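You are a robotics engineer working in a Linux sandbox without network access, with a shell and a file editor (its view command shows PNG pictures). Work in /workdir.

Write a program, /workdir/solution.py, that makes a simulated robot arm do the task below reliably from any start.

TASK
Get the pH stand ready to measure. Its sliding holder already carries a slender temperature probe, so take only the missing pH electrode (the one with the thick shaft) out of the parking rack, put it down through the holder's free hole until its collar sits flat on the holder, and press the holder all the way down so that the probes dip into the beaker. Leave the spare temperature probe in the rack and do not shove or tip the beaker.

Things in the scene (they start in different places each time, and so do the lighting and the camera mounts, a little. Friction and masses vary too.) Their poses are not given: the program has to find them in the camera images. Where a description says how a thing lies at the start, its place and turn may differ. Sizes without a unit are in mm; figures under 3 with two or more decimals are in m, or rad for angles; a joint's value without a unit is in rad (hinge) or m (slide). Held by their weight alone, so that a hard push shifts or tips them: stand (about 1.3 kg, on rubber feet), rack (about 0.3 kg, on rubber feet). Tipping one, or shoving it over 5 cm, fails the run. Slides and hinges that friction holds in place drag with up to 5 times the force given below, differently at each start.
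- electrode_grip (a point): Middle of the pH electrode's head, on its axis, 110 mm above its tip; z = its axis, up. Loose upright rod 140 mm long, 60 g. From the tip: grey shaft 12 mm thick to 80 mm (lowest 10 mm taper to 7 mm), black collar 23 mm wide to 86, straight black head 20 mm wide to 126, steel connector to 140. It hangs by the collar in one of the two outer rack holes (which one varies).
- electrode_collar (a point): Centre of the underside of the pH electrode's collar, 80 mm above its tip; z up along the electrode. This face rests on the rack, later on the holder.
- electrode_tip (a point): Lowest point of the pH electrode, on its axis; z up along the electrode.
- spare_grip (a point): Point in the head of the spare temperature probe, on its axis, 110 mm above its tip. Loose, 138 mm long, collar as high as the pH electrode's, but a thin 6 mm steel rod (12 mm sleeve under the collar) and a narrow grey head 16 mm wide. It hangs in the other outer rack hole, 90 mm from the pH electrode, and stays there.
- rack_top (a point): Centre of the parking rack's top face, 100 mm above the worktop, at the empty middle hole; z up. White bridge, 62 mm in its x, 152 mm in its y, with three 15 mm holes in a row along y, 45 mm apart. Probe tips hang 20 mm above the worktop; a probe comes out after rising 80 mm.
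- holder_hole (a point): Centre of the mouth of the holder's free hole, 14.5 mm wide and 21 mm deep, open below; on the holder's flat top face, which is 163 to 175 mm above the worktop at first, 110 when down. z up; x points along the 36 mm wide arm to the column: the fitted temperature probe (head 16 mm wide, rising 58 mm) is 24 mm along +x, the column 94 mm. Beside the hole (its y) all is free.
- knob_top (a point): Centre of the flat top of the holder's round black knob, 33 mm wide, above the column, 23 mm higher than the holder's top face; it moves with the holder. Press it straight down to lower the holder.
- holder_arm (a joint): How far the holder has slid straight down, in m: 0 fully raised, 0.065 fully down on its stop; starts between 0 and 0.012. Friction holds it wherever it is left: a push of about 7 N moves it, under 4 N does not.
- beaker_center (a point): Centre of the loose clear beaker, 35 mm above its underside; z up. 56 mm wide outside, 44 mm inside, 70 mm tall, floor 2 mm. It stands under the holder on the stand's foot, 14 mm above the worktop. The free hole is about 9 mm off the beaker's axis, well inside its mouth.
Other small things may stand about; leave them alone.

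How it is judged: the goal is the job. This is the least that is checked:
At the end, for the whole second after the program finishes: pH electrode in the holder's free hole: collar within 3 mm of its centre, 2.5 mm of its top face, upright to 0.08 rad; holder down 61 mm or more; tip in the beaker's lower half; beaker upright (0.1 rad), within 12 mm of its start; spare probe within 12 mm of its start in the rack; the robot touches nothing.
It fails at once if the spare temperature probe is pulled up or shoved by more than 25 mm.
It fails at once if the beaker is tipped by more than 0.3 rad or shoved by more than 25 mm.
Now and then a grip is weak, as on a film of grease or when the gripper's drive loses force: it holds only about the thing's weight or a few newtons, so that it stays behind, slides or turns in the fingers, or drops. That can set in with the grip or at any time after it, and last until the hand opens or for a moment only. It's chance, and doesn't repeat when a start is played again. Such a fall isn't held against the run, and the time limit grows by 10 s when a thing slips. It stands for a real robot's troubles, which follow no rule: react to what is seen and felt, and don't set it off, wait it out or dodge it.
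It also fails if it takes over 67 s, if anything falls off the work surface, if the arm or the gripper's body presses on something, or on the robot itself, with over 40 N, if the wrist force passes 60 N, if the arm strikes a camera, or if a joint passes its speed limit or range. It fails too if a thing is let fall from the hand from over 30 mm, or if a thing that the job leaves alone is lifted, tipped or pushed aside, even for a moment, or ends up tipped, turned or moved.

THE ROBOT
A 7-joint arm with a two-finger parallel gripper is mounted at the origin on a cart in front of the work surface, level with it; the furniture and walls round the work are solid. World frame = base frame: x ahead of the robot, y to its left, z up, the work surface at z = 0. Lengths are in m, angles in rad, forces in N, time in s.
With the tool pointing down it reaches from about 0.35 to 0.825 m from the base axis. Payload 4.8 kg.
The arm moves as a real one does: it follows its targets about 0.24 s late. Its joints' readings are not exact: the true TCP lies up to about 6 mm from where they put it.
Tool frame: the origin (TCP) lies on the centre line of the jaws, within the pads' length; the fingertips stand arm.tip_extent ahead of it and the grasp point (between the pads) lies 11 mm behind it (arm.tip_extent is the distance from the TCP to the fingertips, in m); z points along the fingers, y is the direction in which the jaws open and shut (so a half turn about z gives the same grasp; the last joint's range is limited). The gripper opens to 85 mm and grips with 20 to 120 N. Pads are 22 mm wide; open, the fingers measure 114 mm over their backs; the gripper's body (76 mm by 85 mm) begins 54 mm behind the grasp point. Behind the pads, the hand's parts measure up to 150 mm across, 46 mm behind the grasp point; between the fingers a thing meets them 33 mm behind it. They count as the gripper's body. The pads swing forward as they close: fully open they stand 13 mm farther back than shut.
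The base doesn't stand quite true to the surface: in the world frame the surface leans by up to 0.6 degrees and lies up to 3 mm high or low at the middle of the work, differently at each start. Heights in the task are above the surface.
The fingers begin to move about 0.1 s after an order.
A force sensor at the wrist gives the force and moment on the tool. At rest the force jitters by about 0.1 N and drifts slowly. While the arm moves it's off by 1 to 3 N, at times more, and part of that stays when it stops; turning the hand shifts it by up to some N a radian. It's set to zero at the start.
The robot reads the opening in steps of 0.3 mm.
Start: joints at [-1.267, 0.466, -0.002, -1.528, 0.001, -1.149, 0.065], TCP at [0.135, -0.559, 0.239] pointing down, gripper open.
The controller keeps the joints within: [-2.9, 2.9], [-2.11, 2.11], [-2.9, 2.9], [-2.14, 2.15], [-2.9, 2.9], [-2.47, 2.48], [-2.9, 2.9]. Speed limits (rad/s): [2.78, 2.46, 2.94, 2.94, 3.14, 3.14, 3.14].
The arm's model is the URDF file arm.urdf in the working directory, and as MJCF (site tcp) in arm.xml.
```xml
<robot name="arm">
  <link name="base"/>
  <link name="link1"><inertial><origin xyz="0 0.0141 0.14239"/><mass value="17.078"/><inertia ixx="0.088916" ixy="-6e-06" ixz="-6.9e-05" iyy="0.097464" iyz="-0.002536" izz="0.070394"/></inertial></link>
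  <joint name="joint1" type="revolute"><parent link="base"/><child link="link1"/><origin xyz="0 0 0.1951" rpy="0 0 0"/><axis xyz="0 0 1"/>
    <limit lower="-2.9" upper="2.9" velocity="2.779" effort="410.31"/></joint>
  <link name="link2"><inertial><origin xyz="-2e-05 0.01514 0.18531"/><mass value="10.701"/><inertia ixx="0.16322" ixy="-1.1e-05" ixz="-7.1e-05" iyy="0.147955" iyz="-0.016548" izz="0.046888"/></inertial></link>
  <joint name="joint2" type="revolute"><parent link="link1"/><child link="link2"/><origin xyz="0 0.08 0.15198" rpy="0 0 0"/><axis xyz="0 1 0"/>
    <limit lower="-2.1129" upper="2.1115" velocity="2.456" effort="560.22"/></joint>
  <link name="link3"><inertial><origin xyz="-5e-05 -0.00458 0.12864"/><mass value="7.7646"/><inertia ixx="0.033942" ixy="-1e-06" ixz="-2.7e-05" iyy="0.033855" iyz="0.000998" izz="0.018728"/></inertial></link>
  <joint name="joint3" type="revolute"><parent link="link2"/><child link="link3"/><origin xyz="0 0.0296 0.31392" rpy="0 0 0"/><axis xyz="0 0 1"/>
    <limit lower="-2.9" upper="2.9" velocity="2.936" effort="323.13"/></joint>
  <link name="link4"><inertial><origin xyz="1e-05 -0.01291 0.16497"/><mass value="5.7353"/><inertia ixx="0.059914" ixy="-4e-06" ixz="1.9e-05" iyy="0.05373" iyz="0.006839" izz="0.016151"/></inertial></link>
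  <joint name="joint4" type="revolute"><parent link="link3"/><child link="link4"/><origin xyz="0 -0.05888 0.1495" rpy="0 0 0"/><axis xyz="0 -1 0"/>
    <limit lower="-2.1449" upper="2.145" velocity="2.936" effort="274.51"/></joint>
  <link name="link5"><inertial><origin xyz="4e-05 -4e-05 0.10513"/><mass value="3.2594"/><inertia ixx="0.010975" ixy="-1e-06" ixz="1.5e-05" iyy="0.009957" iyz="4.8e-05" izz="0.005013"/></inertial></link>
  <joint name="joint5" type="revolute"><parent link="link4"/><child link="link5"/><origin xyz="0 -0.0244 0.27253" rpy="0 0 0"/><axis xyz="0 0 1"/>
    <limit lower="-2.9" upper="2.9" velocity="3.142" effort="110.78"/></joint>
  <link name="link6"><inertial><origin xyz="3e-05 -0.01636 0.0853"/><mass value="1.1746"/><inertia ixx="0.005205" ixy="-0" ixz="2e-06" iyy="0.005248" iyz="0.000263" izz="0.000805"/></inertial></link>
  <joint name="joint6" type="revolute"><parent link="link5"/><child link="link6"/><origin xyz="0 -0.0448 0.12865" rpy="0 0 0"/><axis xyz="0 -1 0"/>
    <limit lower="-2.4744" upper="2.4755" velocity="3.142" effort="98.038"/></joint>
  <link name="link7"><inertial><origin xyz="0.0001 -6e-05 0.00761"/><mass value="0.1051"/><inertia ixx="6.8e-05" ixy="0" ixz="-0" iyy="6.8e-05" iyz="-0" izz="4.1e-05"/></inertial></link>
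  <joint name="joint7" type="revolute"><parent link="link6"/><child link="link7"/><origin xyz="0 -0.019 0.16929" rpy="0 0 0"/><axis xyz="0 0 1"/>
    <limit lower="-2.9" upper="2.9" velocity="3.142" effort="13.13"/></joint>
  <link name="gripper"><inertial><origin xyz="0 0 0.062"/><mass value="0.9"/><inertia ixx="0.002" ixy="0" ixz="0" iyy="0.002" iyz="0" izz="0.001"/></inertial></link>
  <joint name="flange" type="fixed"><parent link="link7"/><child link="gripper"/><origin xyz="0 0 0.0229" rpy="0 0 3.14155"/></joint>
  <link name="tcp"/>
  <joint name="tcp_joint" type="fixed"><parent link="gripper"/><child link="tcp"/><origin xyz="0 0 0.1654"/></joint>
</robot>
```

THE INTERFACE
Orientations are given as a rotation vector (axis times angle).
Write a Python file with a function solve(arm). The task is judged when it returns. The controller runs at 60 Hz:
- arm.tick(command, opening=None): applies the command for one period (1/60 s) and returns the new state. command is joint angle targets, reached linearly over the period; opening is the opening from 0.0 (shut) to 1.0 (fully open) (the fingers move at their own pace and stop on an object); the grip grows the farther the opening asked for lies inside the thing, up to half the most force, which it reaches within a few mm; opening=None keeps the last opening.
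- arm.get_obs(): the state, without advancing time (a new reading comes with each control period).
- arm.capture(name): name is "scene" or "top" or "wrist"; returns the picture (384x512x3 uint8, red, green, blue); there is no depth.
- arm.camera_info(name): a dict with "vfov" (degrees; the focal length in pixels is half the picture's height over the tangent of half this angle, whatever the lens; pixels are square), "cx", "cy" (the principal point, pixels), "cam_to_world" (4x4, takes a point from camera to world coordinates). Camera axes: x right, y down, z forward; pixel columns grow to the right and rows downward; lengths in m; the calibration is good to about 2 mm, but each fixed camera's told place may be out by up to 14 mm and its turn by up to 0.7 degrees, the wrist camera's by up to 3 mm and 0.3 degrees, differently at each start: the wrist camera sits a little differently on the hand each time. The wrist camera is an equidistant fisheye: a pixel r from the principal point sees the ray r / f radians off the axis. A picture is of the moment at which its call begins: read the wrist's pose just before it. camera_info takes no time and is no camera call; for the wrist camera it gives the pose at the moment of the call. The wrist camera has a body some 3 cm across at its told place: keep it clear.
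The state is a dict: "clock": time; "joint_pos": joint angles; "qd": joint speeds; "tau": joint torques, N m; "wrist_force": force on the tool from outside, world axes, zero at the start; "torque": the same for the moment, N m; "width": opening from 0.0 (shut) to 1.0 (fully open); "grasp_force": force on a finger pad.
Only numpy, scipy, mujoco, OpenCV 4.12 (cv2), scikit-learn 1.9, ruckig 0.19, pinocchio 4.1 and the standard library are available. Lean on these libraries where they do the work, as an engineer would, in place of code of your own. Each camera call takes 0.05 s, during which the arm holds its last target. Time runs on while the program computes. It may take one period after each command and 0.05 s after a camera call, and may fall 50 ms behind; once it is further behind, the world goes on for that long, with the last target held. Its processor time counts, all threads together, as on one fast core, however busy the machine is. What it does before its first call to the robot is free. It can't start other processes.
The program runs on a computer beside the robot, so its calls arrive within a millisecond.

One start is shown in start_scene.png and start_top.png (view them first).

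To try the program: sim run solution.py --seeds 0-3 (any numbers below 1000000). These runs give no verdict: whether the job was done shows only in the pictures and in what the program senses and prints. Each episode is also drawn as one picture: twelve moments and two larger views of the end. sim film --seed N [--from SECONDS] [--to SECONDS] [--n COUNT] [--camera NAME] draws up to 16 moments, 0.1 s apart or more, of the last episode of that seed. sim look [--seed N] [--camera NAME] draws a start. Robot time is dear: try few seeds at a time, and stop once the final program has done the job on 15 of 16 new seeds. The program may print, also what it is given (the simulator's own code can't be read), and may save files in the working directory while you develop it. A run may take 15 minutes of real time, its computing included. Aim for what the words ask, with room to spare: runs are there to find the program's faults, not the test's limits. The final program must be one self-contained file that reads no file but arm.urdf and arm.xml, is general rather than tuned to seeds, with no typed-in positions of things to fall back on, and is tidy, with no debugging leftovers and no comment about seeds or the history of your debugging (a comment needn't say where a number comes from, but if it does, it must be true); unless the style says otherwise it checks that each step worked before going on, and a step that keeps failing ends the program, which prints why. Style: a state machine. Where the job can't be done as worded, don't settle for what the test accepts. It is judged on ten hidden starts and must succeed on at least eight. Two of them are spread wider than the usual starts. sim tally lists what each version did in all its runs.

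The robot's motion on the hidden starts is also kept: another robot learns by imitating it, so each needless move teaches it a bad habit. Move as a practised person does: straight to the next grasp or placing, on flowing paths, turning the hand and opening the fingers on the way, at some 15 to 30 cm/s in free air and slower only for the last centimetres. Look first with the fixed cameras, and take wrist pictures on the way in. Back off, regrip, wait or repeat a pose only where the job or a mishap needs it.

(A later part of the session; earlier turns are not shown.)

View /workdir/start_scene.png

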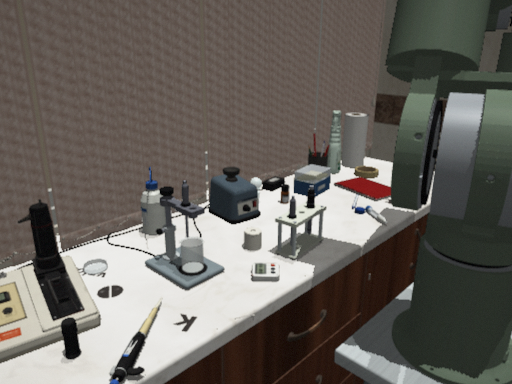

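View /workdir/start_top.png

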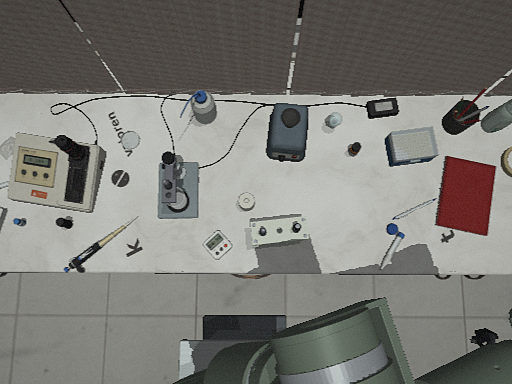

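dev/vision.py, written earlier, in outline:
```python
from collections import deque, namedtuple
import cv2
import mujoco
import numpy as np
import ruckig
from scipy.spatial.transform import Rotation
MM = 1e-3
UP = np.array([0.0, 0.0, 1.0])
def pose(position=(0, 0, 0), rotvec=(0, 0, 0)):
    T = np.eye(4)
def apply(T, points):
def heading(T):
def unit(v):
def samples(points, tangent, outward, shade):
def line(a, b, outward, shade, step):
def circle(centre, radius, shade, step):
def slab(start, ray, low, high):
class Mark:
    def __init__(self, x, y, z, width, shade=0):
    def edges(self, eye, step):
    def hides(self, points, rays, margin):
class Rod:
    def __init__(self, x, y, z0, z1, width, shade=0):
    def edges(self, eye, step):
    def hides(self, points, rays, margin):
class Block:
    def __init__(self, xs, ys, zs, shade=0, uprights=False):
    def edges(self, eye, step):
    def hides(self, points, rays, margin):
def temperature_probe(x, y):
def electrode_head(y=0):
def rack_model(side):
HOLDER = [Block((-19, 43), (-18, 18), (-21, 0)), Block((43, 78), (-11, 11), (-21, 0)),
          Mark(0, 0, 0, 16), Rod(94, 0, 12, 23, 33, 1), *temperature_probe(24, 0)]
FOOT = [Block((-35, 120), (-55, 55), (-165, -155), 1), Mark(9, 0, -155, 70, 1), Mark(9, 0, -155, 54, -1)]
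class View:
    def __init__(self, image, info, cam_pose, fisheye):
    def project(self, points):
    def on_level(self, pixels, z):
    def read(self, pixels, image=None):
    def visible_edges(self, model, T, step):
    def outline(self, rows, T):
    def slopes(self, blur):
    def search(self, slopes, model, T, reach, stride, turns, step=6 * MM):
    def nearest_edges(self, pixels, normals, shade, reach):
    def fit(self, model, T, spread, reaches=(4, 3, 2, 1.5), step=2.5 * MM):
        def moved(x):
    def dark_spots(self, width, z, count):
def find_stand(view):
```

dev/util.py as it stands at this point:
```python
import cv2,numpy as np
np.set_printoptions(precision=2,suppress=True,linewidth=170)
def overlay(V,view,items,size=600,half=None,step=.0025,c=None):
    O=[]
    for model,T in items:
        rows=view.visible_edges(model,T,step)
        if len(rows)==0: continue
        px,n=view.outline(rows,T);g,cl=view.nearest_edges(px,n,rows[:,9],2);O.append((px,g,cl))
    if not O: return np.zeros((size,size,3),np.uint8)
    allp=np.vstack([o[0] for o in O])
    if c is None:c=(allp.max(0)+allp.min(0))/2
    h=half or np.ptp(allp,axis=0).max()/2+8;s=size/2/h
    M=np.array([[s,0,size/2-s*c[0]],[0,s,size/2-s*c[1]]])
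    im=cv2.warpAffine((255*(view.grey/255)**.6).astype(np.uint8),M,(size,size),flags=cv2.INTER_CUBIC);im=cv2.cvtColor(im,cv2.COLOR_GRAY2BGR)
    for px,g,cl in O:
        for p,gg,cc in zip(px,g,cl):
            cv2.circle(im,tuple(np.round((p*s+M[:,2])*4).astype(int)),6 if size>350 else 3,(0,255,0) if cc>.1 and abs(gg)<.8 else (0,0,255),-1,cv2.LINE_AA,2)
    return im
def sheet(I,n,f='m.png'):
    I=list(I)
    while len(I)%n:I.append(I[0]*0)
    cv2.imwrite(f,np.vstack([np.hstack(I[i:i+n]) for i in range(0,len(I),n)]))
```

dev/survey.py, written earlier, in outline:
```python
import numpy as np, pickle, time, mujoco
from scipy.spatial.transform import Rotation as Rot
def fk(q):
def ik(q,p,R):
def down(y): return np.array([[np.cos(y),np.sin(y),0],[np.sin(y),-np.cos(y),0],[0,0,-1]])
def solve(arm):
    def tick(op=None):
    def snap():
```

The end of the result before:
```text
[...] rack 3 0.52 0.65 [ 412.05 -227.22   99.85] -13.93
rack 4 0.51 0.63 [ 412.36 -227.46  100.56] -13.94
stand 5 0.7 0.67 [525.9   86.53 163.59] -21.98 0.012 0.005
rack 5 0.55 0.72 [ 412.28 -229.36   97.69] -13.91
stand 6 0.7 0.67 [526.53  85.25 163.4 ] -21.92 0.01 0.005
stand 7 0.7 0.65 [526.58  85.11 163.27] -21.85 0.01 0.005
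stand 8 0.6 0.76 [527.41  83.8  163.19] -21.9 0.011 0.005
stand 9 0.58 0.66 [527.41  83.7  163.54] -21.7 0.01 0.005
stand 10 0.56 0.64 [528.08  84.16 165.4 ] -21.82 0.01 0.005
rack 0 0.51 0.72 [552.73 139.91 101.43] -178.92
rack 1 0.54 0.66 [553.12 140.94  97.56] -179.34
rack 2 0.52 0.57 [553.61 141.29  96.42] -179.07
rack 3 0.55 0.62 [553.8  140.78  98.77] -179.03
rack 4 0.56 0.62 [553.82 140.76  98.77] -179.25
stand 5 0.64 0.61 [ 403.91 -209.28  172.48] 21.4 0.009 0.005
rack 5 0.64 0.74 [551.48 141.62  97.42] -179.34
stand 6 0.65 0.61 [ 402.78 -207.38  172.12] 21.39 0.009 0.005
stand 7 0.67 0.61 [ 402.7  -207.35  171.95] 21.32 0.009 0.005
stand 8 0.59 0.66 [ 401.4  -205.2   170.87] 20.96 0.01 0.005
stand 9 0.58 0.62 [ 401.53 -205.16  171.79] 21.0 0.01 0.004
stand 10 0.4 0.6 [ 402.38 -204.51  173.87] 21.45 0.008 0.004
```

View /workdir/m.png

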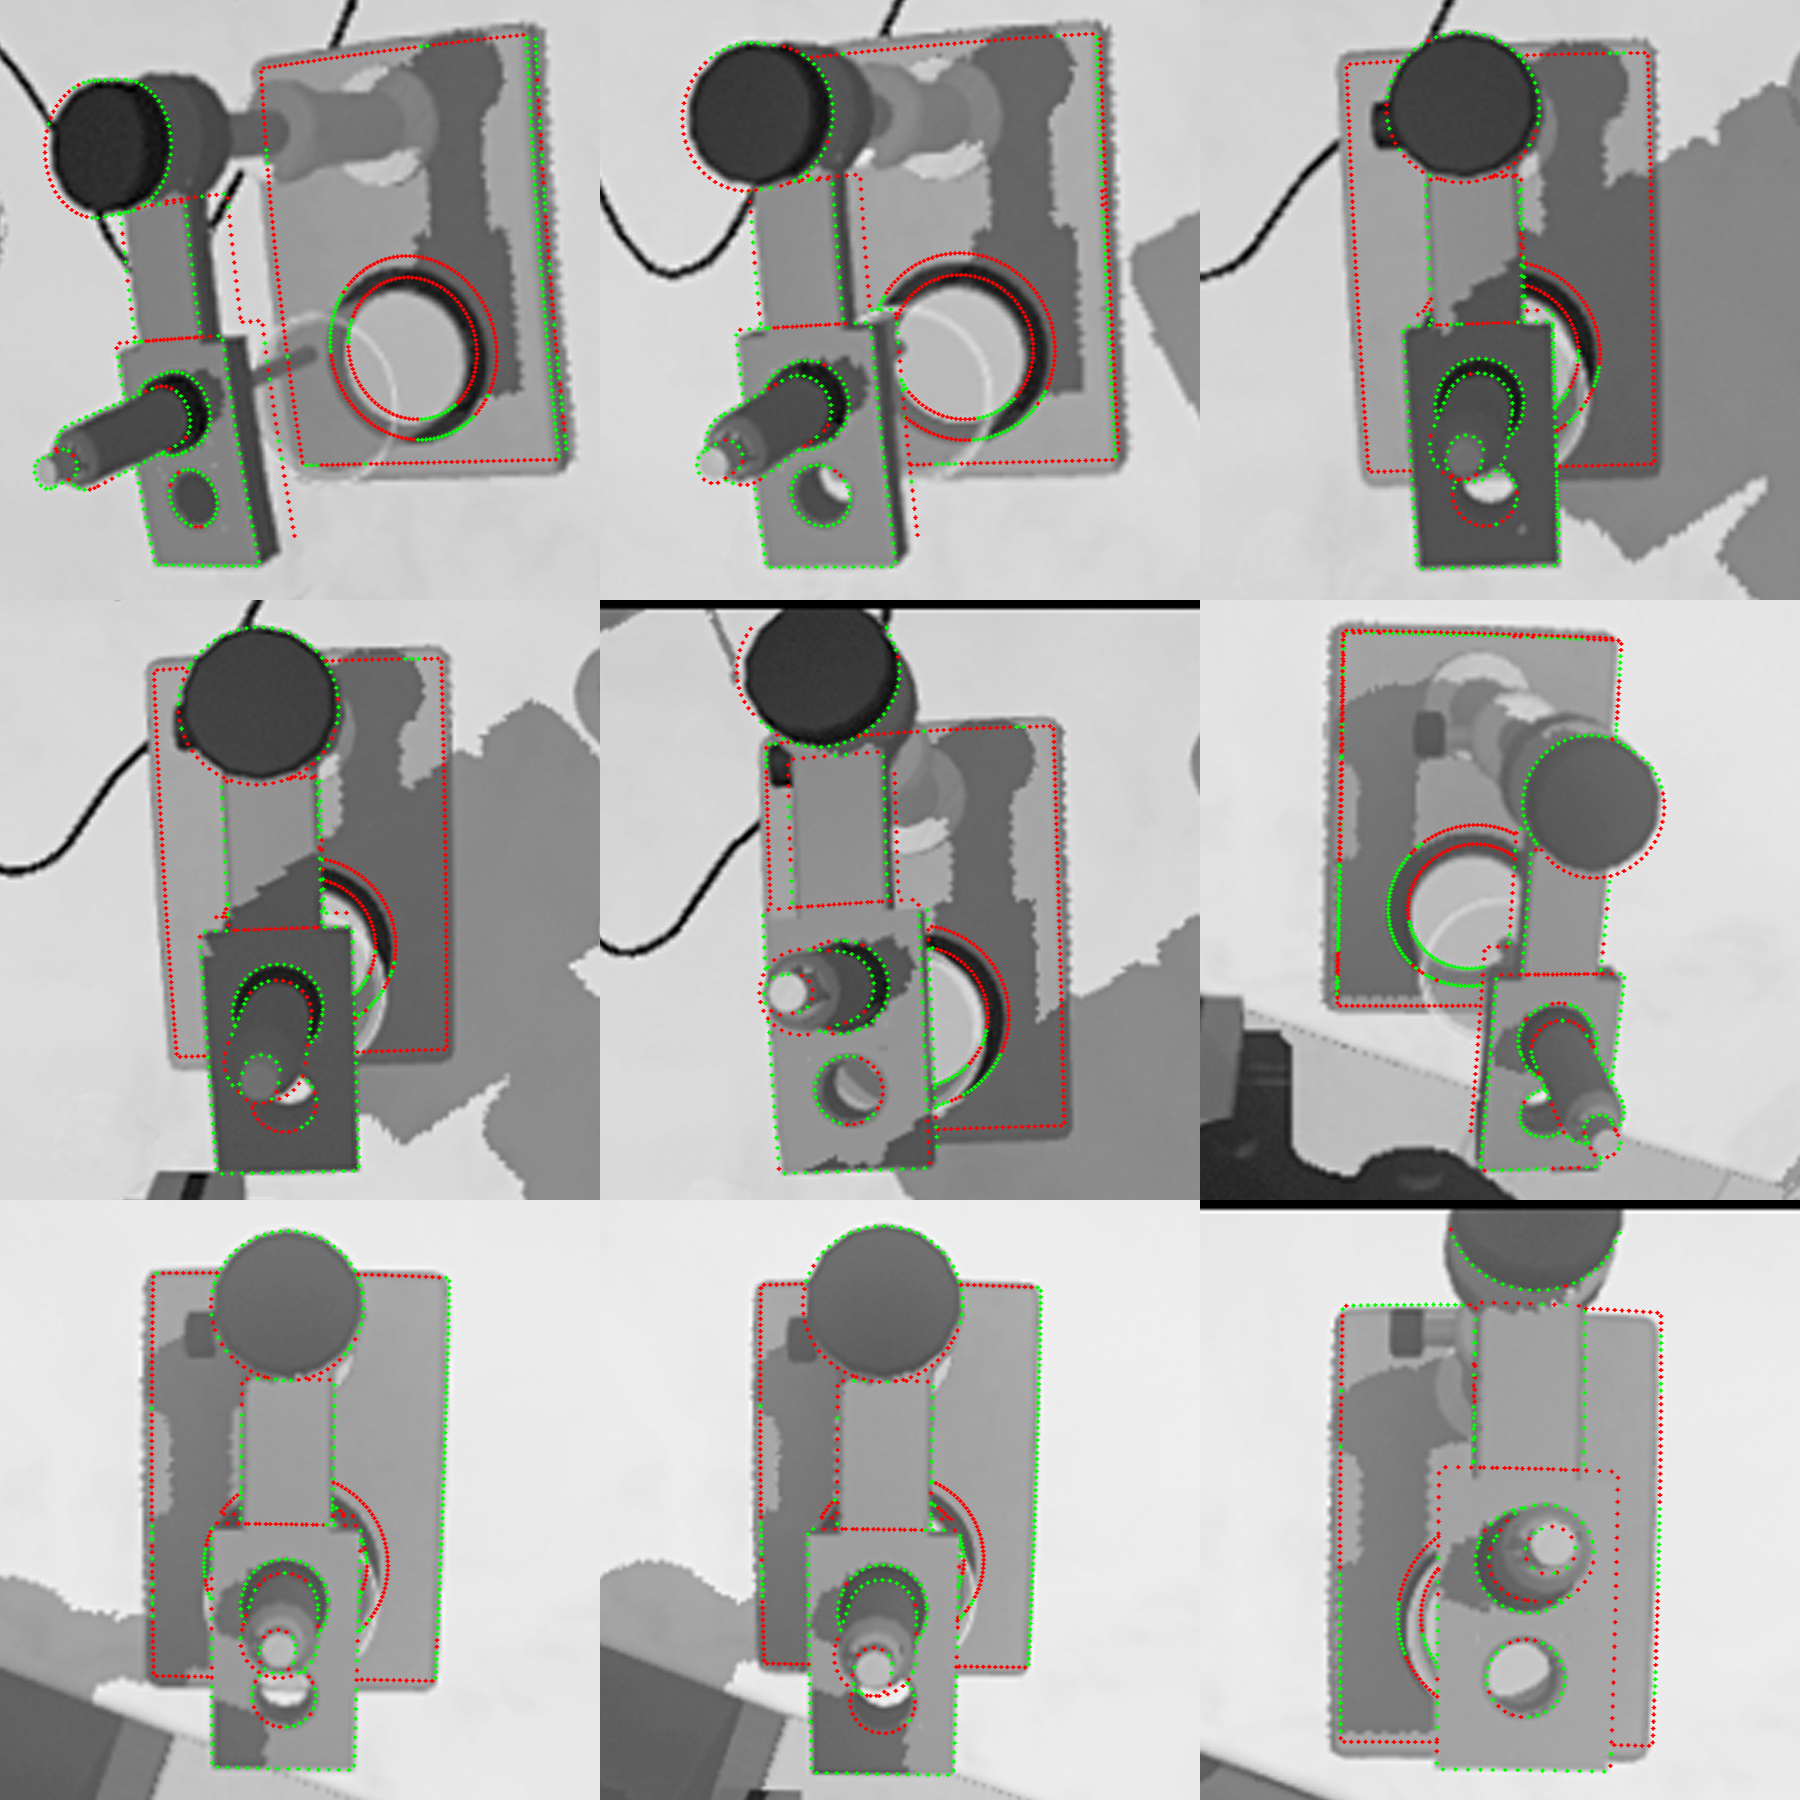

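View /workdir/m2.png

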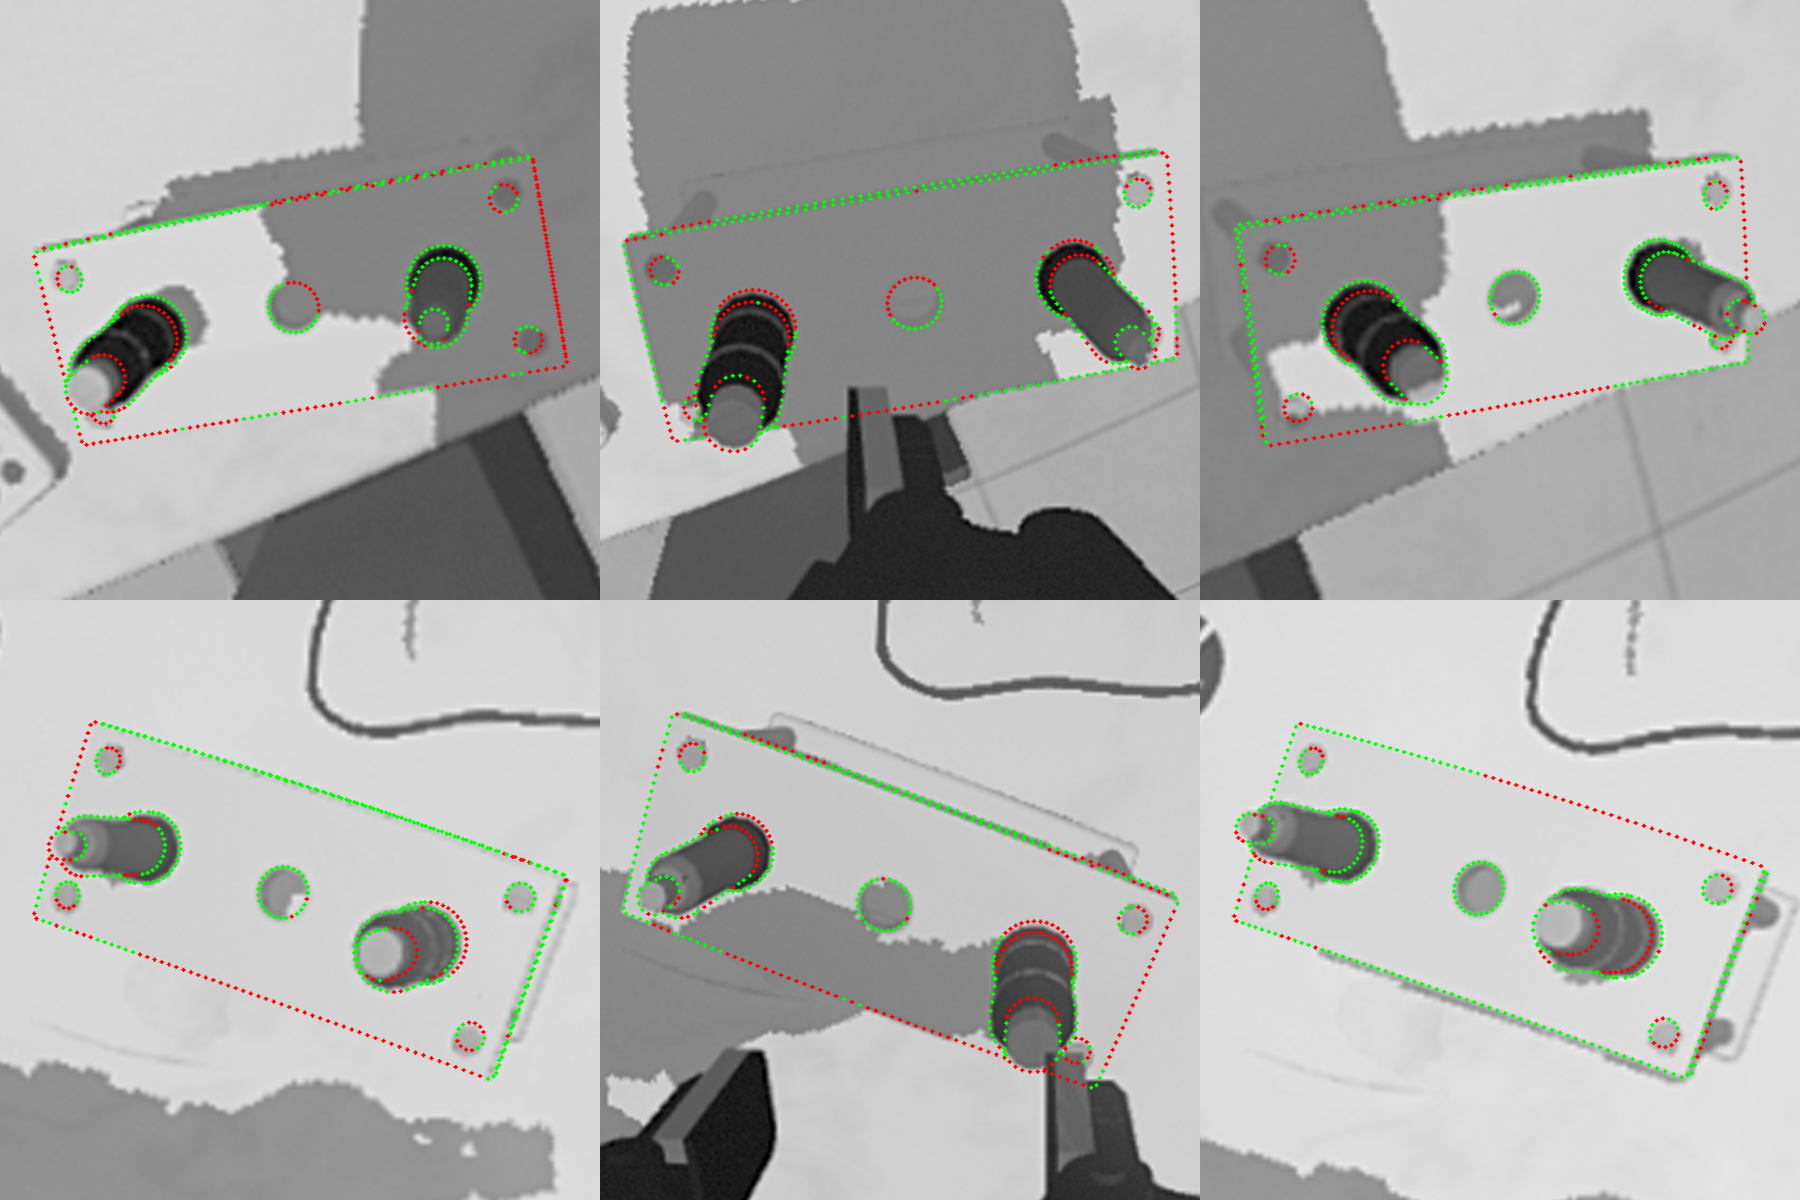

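```bash
cd /workdir; cat > dev/g.py <<'E'
import pickle,glob,sys,time
import vision as V
from vision import *
from util import *
from survey import fk
D=dict(x0=-19,x1=43,th=12,aw=11,ath=12,hole=16,k0=12,k1=21,kw=33,pc=21,pch=6,ph=42,pw=16,cw=6.5,ch=58,bw=36,b0=-14,b1=8,
 sx=21,sy=66,sw=7.5,rt=6,ec=22.5,ech=6,eh=45,ew=20,ecw=12,ect=60,mh=15,fx0=-38,fx1=123,fy=57,rx=9,ro=68,ri=53)
def probe(x,y,D):return [Rod(x,y,0,D['pch'],D['pc'],1),Rod(x,y,D['pch'],D['ph'],D['pw']),Mark(x,y,D['ch'],D['cw'])]
def models(D):
    H=[Block((D['x0'],D['x1']),(-18,18),(-D['th'],0)),Block((D['x1'],78),(-D['aw'],D['aw']),(-D['ath'],0)),Mark(0,0,0,D['hole']),Rod(94,0,D['k0'],D['k1'],D['kw'],1),*probe(24,0,D)]
    R=[Block((-31,31),(-76,76),(-D['rt'],0)),Mark(0,0,0,D['mh']),*[Mark(x*D['sx'],y*D['sy'],1,D['sw']) for x in(-1,1) for y in(-1,1)],*probe(0,-45,D),Rod(0,45,0,D['ech'],D['ec'],1),Rod(0,45,D['ech'],D['eh'],D['ew'],1),Mark(0,45,D['ect'],D['ecw'])]
    return H,R
def foot(D,z):return [Block((D['fx0'],D['fx1']),(-D['fy'],D['fy']),(z-10,z),1),Mark(D['rx'],0,z,D['ro'],1),Mark(D['rx'],0,z,D['ri'],-1)]
S=[];PV=[]
for f in sorted(glob.glob('data/sv_*')):
    (knob,hole,el,sp),log,pics=pickle.load(open(f,'rb'))
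    T0=pose(hole,np.arctan2(*(knob-hole)[1::-1])*UP)
    d=el-sp;R0=pose([*(el+sp)[:2]/2,.1],np.arctan2(-d[0],d[1])*UP)
    for i,(o,c,im) in enumerate(pics):
        v=View(im,c,c['cam_to_world'],True)
        if i in(5,6,7,8,9,10):S.append((0,v,v.fit(HOLDER,v.search(v.slopes(1.2),HOLDER,T0,.03,.002,[-.06,0,.06])[1],[.01,.01,.01,0,0,.1])[0]))
        if i<6:S.append((1,v,v.fit(rack_model(1),v.search(v.slopes(1.2),rack_model(1),R0,.03,.002,[-.06,0,.06])[1],[.01,.01,.01,0,0,.1])[0]))
        if i in(0,1,8):
            p,R=fk(o['joint_pos']);X=np.eye(4);X[:3,:3]=R;X[:3,3]=p;PV.append((v,X@pose(rotvec=[np.pi,0,0]),o['width']*85))
def score(D,pr=False):
    M=models(D);tot=0
    for k,v,T in S:
        T,_=v.fit(M[k],T,[.01,.01,.01,0,0,.1],(2,1.5))
        rows=v.visible_edges(M[k]+(foot(D,14-T[2,3]*1e3) if k==0 else []),T,.0012);px,n=v.outline(rows,T);g,cl=v.nearest_edges(px,n,rows[:,9],2)
        tot+=np.mean(cl*np.exp(-(g/.7)**2))
        if pr:print(k,T[:3,3]*1e3,round(_,2))
    return tot/len(S)
b=score(D)
for st in(2,1,1,.5,.5,.25):
    for k in D:
        for sg in(1,-1):
            E=dict(D);E[k]+=sg*st;s=score(E)
            if s>b:b,D=s,E;break
print(b,D);score(D,True)
I=[]
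for v,X,w in PV:
    back=56.9-np.sqrt(57.15**2-(w/2-4.9)**2)
    P=[Block((-11,11),(s*w/2,s*(w/2+7)),(back-8,back+29.5),0,True) for s in(-1,1)]
    I.append(overlay(V,v,[(P,X)],900)[250:650])
sheet([I[i] for i in(0,3,1,4,2,5)],2)
E
python dev/g.py
```

View /workdir/m.png

```text
0.5730233198477445 {'x0': -19.75, 'x1': 40.75, 'th': 12, 'aw': 11, 'ath': 11.25, 'hole': 14.25, 'k0': 11.5, 'k1': 18.25, 'kw': 33, 'pc': 20, 'pch': 7.25, 'ph': 44.75, 'pw': 15, 'cw': 6.75, 'ch': 57.5, 'bw': 36, 'b0': -14, 'b1': 8, 'sx': 22, 'sy': 66.75, 'sw': 9.25, 'rt': 11.25, 'ec': 22.0, 'ech': 8.25, 'eh': 43, 'ew': 20, 'ecw': 12, 'ect': 57, 'mh': 15.5, 'fx0': -40.5, 'fx1': 123, 'fy': 57.75, 'rx': 6.75, 'ro': 67, 'ri': 49.25}
1 [ 411.43 -225.91  100.53] 0.65
1 [ 412.09 -227.19   99.67] 0.72
1 [ 412.35 -227.22  100.1 ] 0.74
1 [ 411.97 -227.1    99.64] 0.75
1 [ 412.08 -227.21   99.97] 0.72
0 [525.91  85.69 164.24] 0.86
1 [ 412.49 -229.27   98.18] 0.72
0 [526.8   84.53 164.14] 0.84
0 [526.89  84.41 163.99] 0.84
0 [527.97  83.42 163.77] 0.85
0 [527.94  83.38 164.01] 0.82
0 [528.22  83.75 164.77] 0.82
1 [552.46 140.5   98.87] 0.77
1 [552.94 140.89  96.7 ] 0.77
1 [553.28 141.11  96.95] 0.76
1 [552.85 140.7   96.63] 0.76
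1 [552.81 140.83  96.3 ] 0.73
0 [ 403.76 -208.76  172.91] 0.79
1 [551.3  142.11  95.78] 0.79
0 [ 402.93 -206.84  172.67] 0.84
0 [ 402.71 -206.93  171.99] 0.87
0 [ 402.04 -205.01  171.54] 0.82
0 [ 402.38 -204.92  172.36] 0.83
0 [ 402.51 -204.09  173.33] 0.64
```

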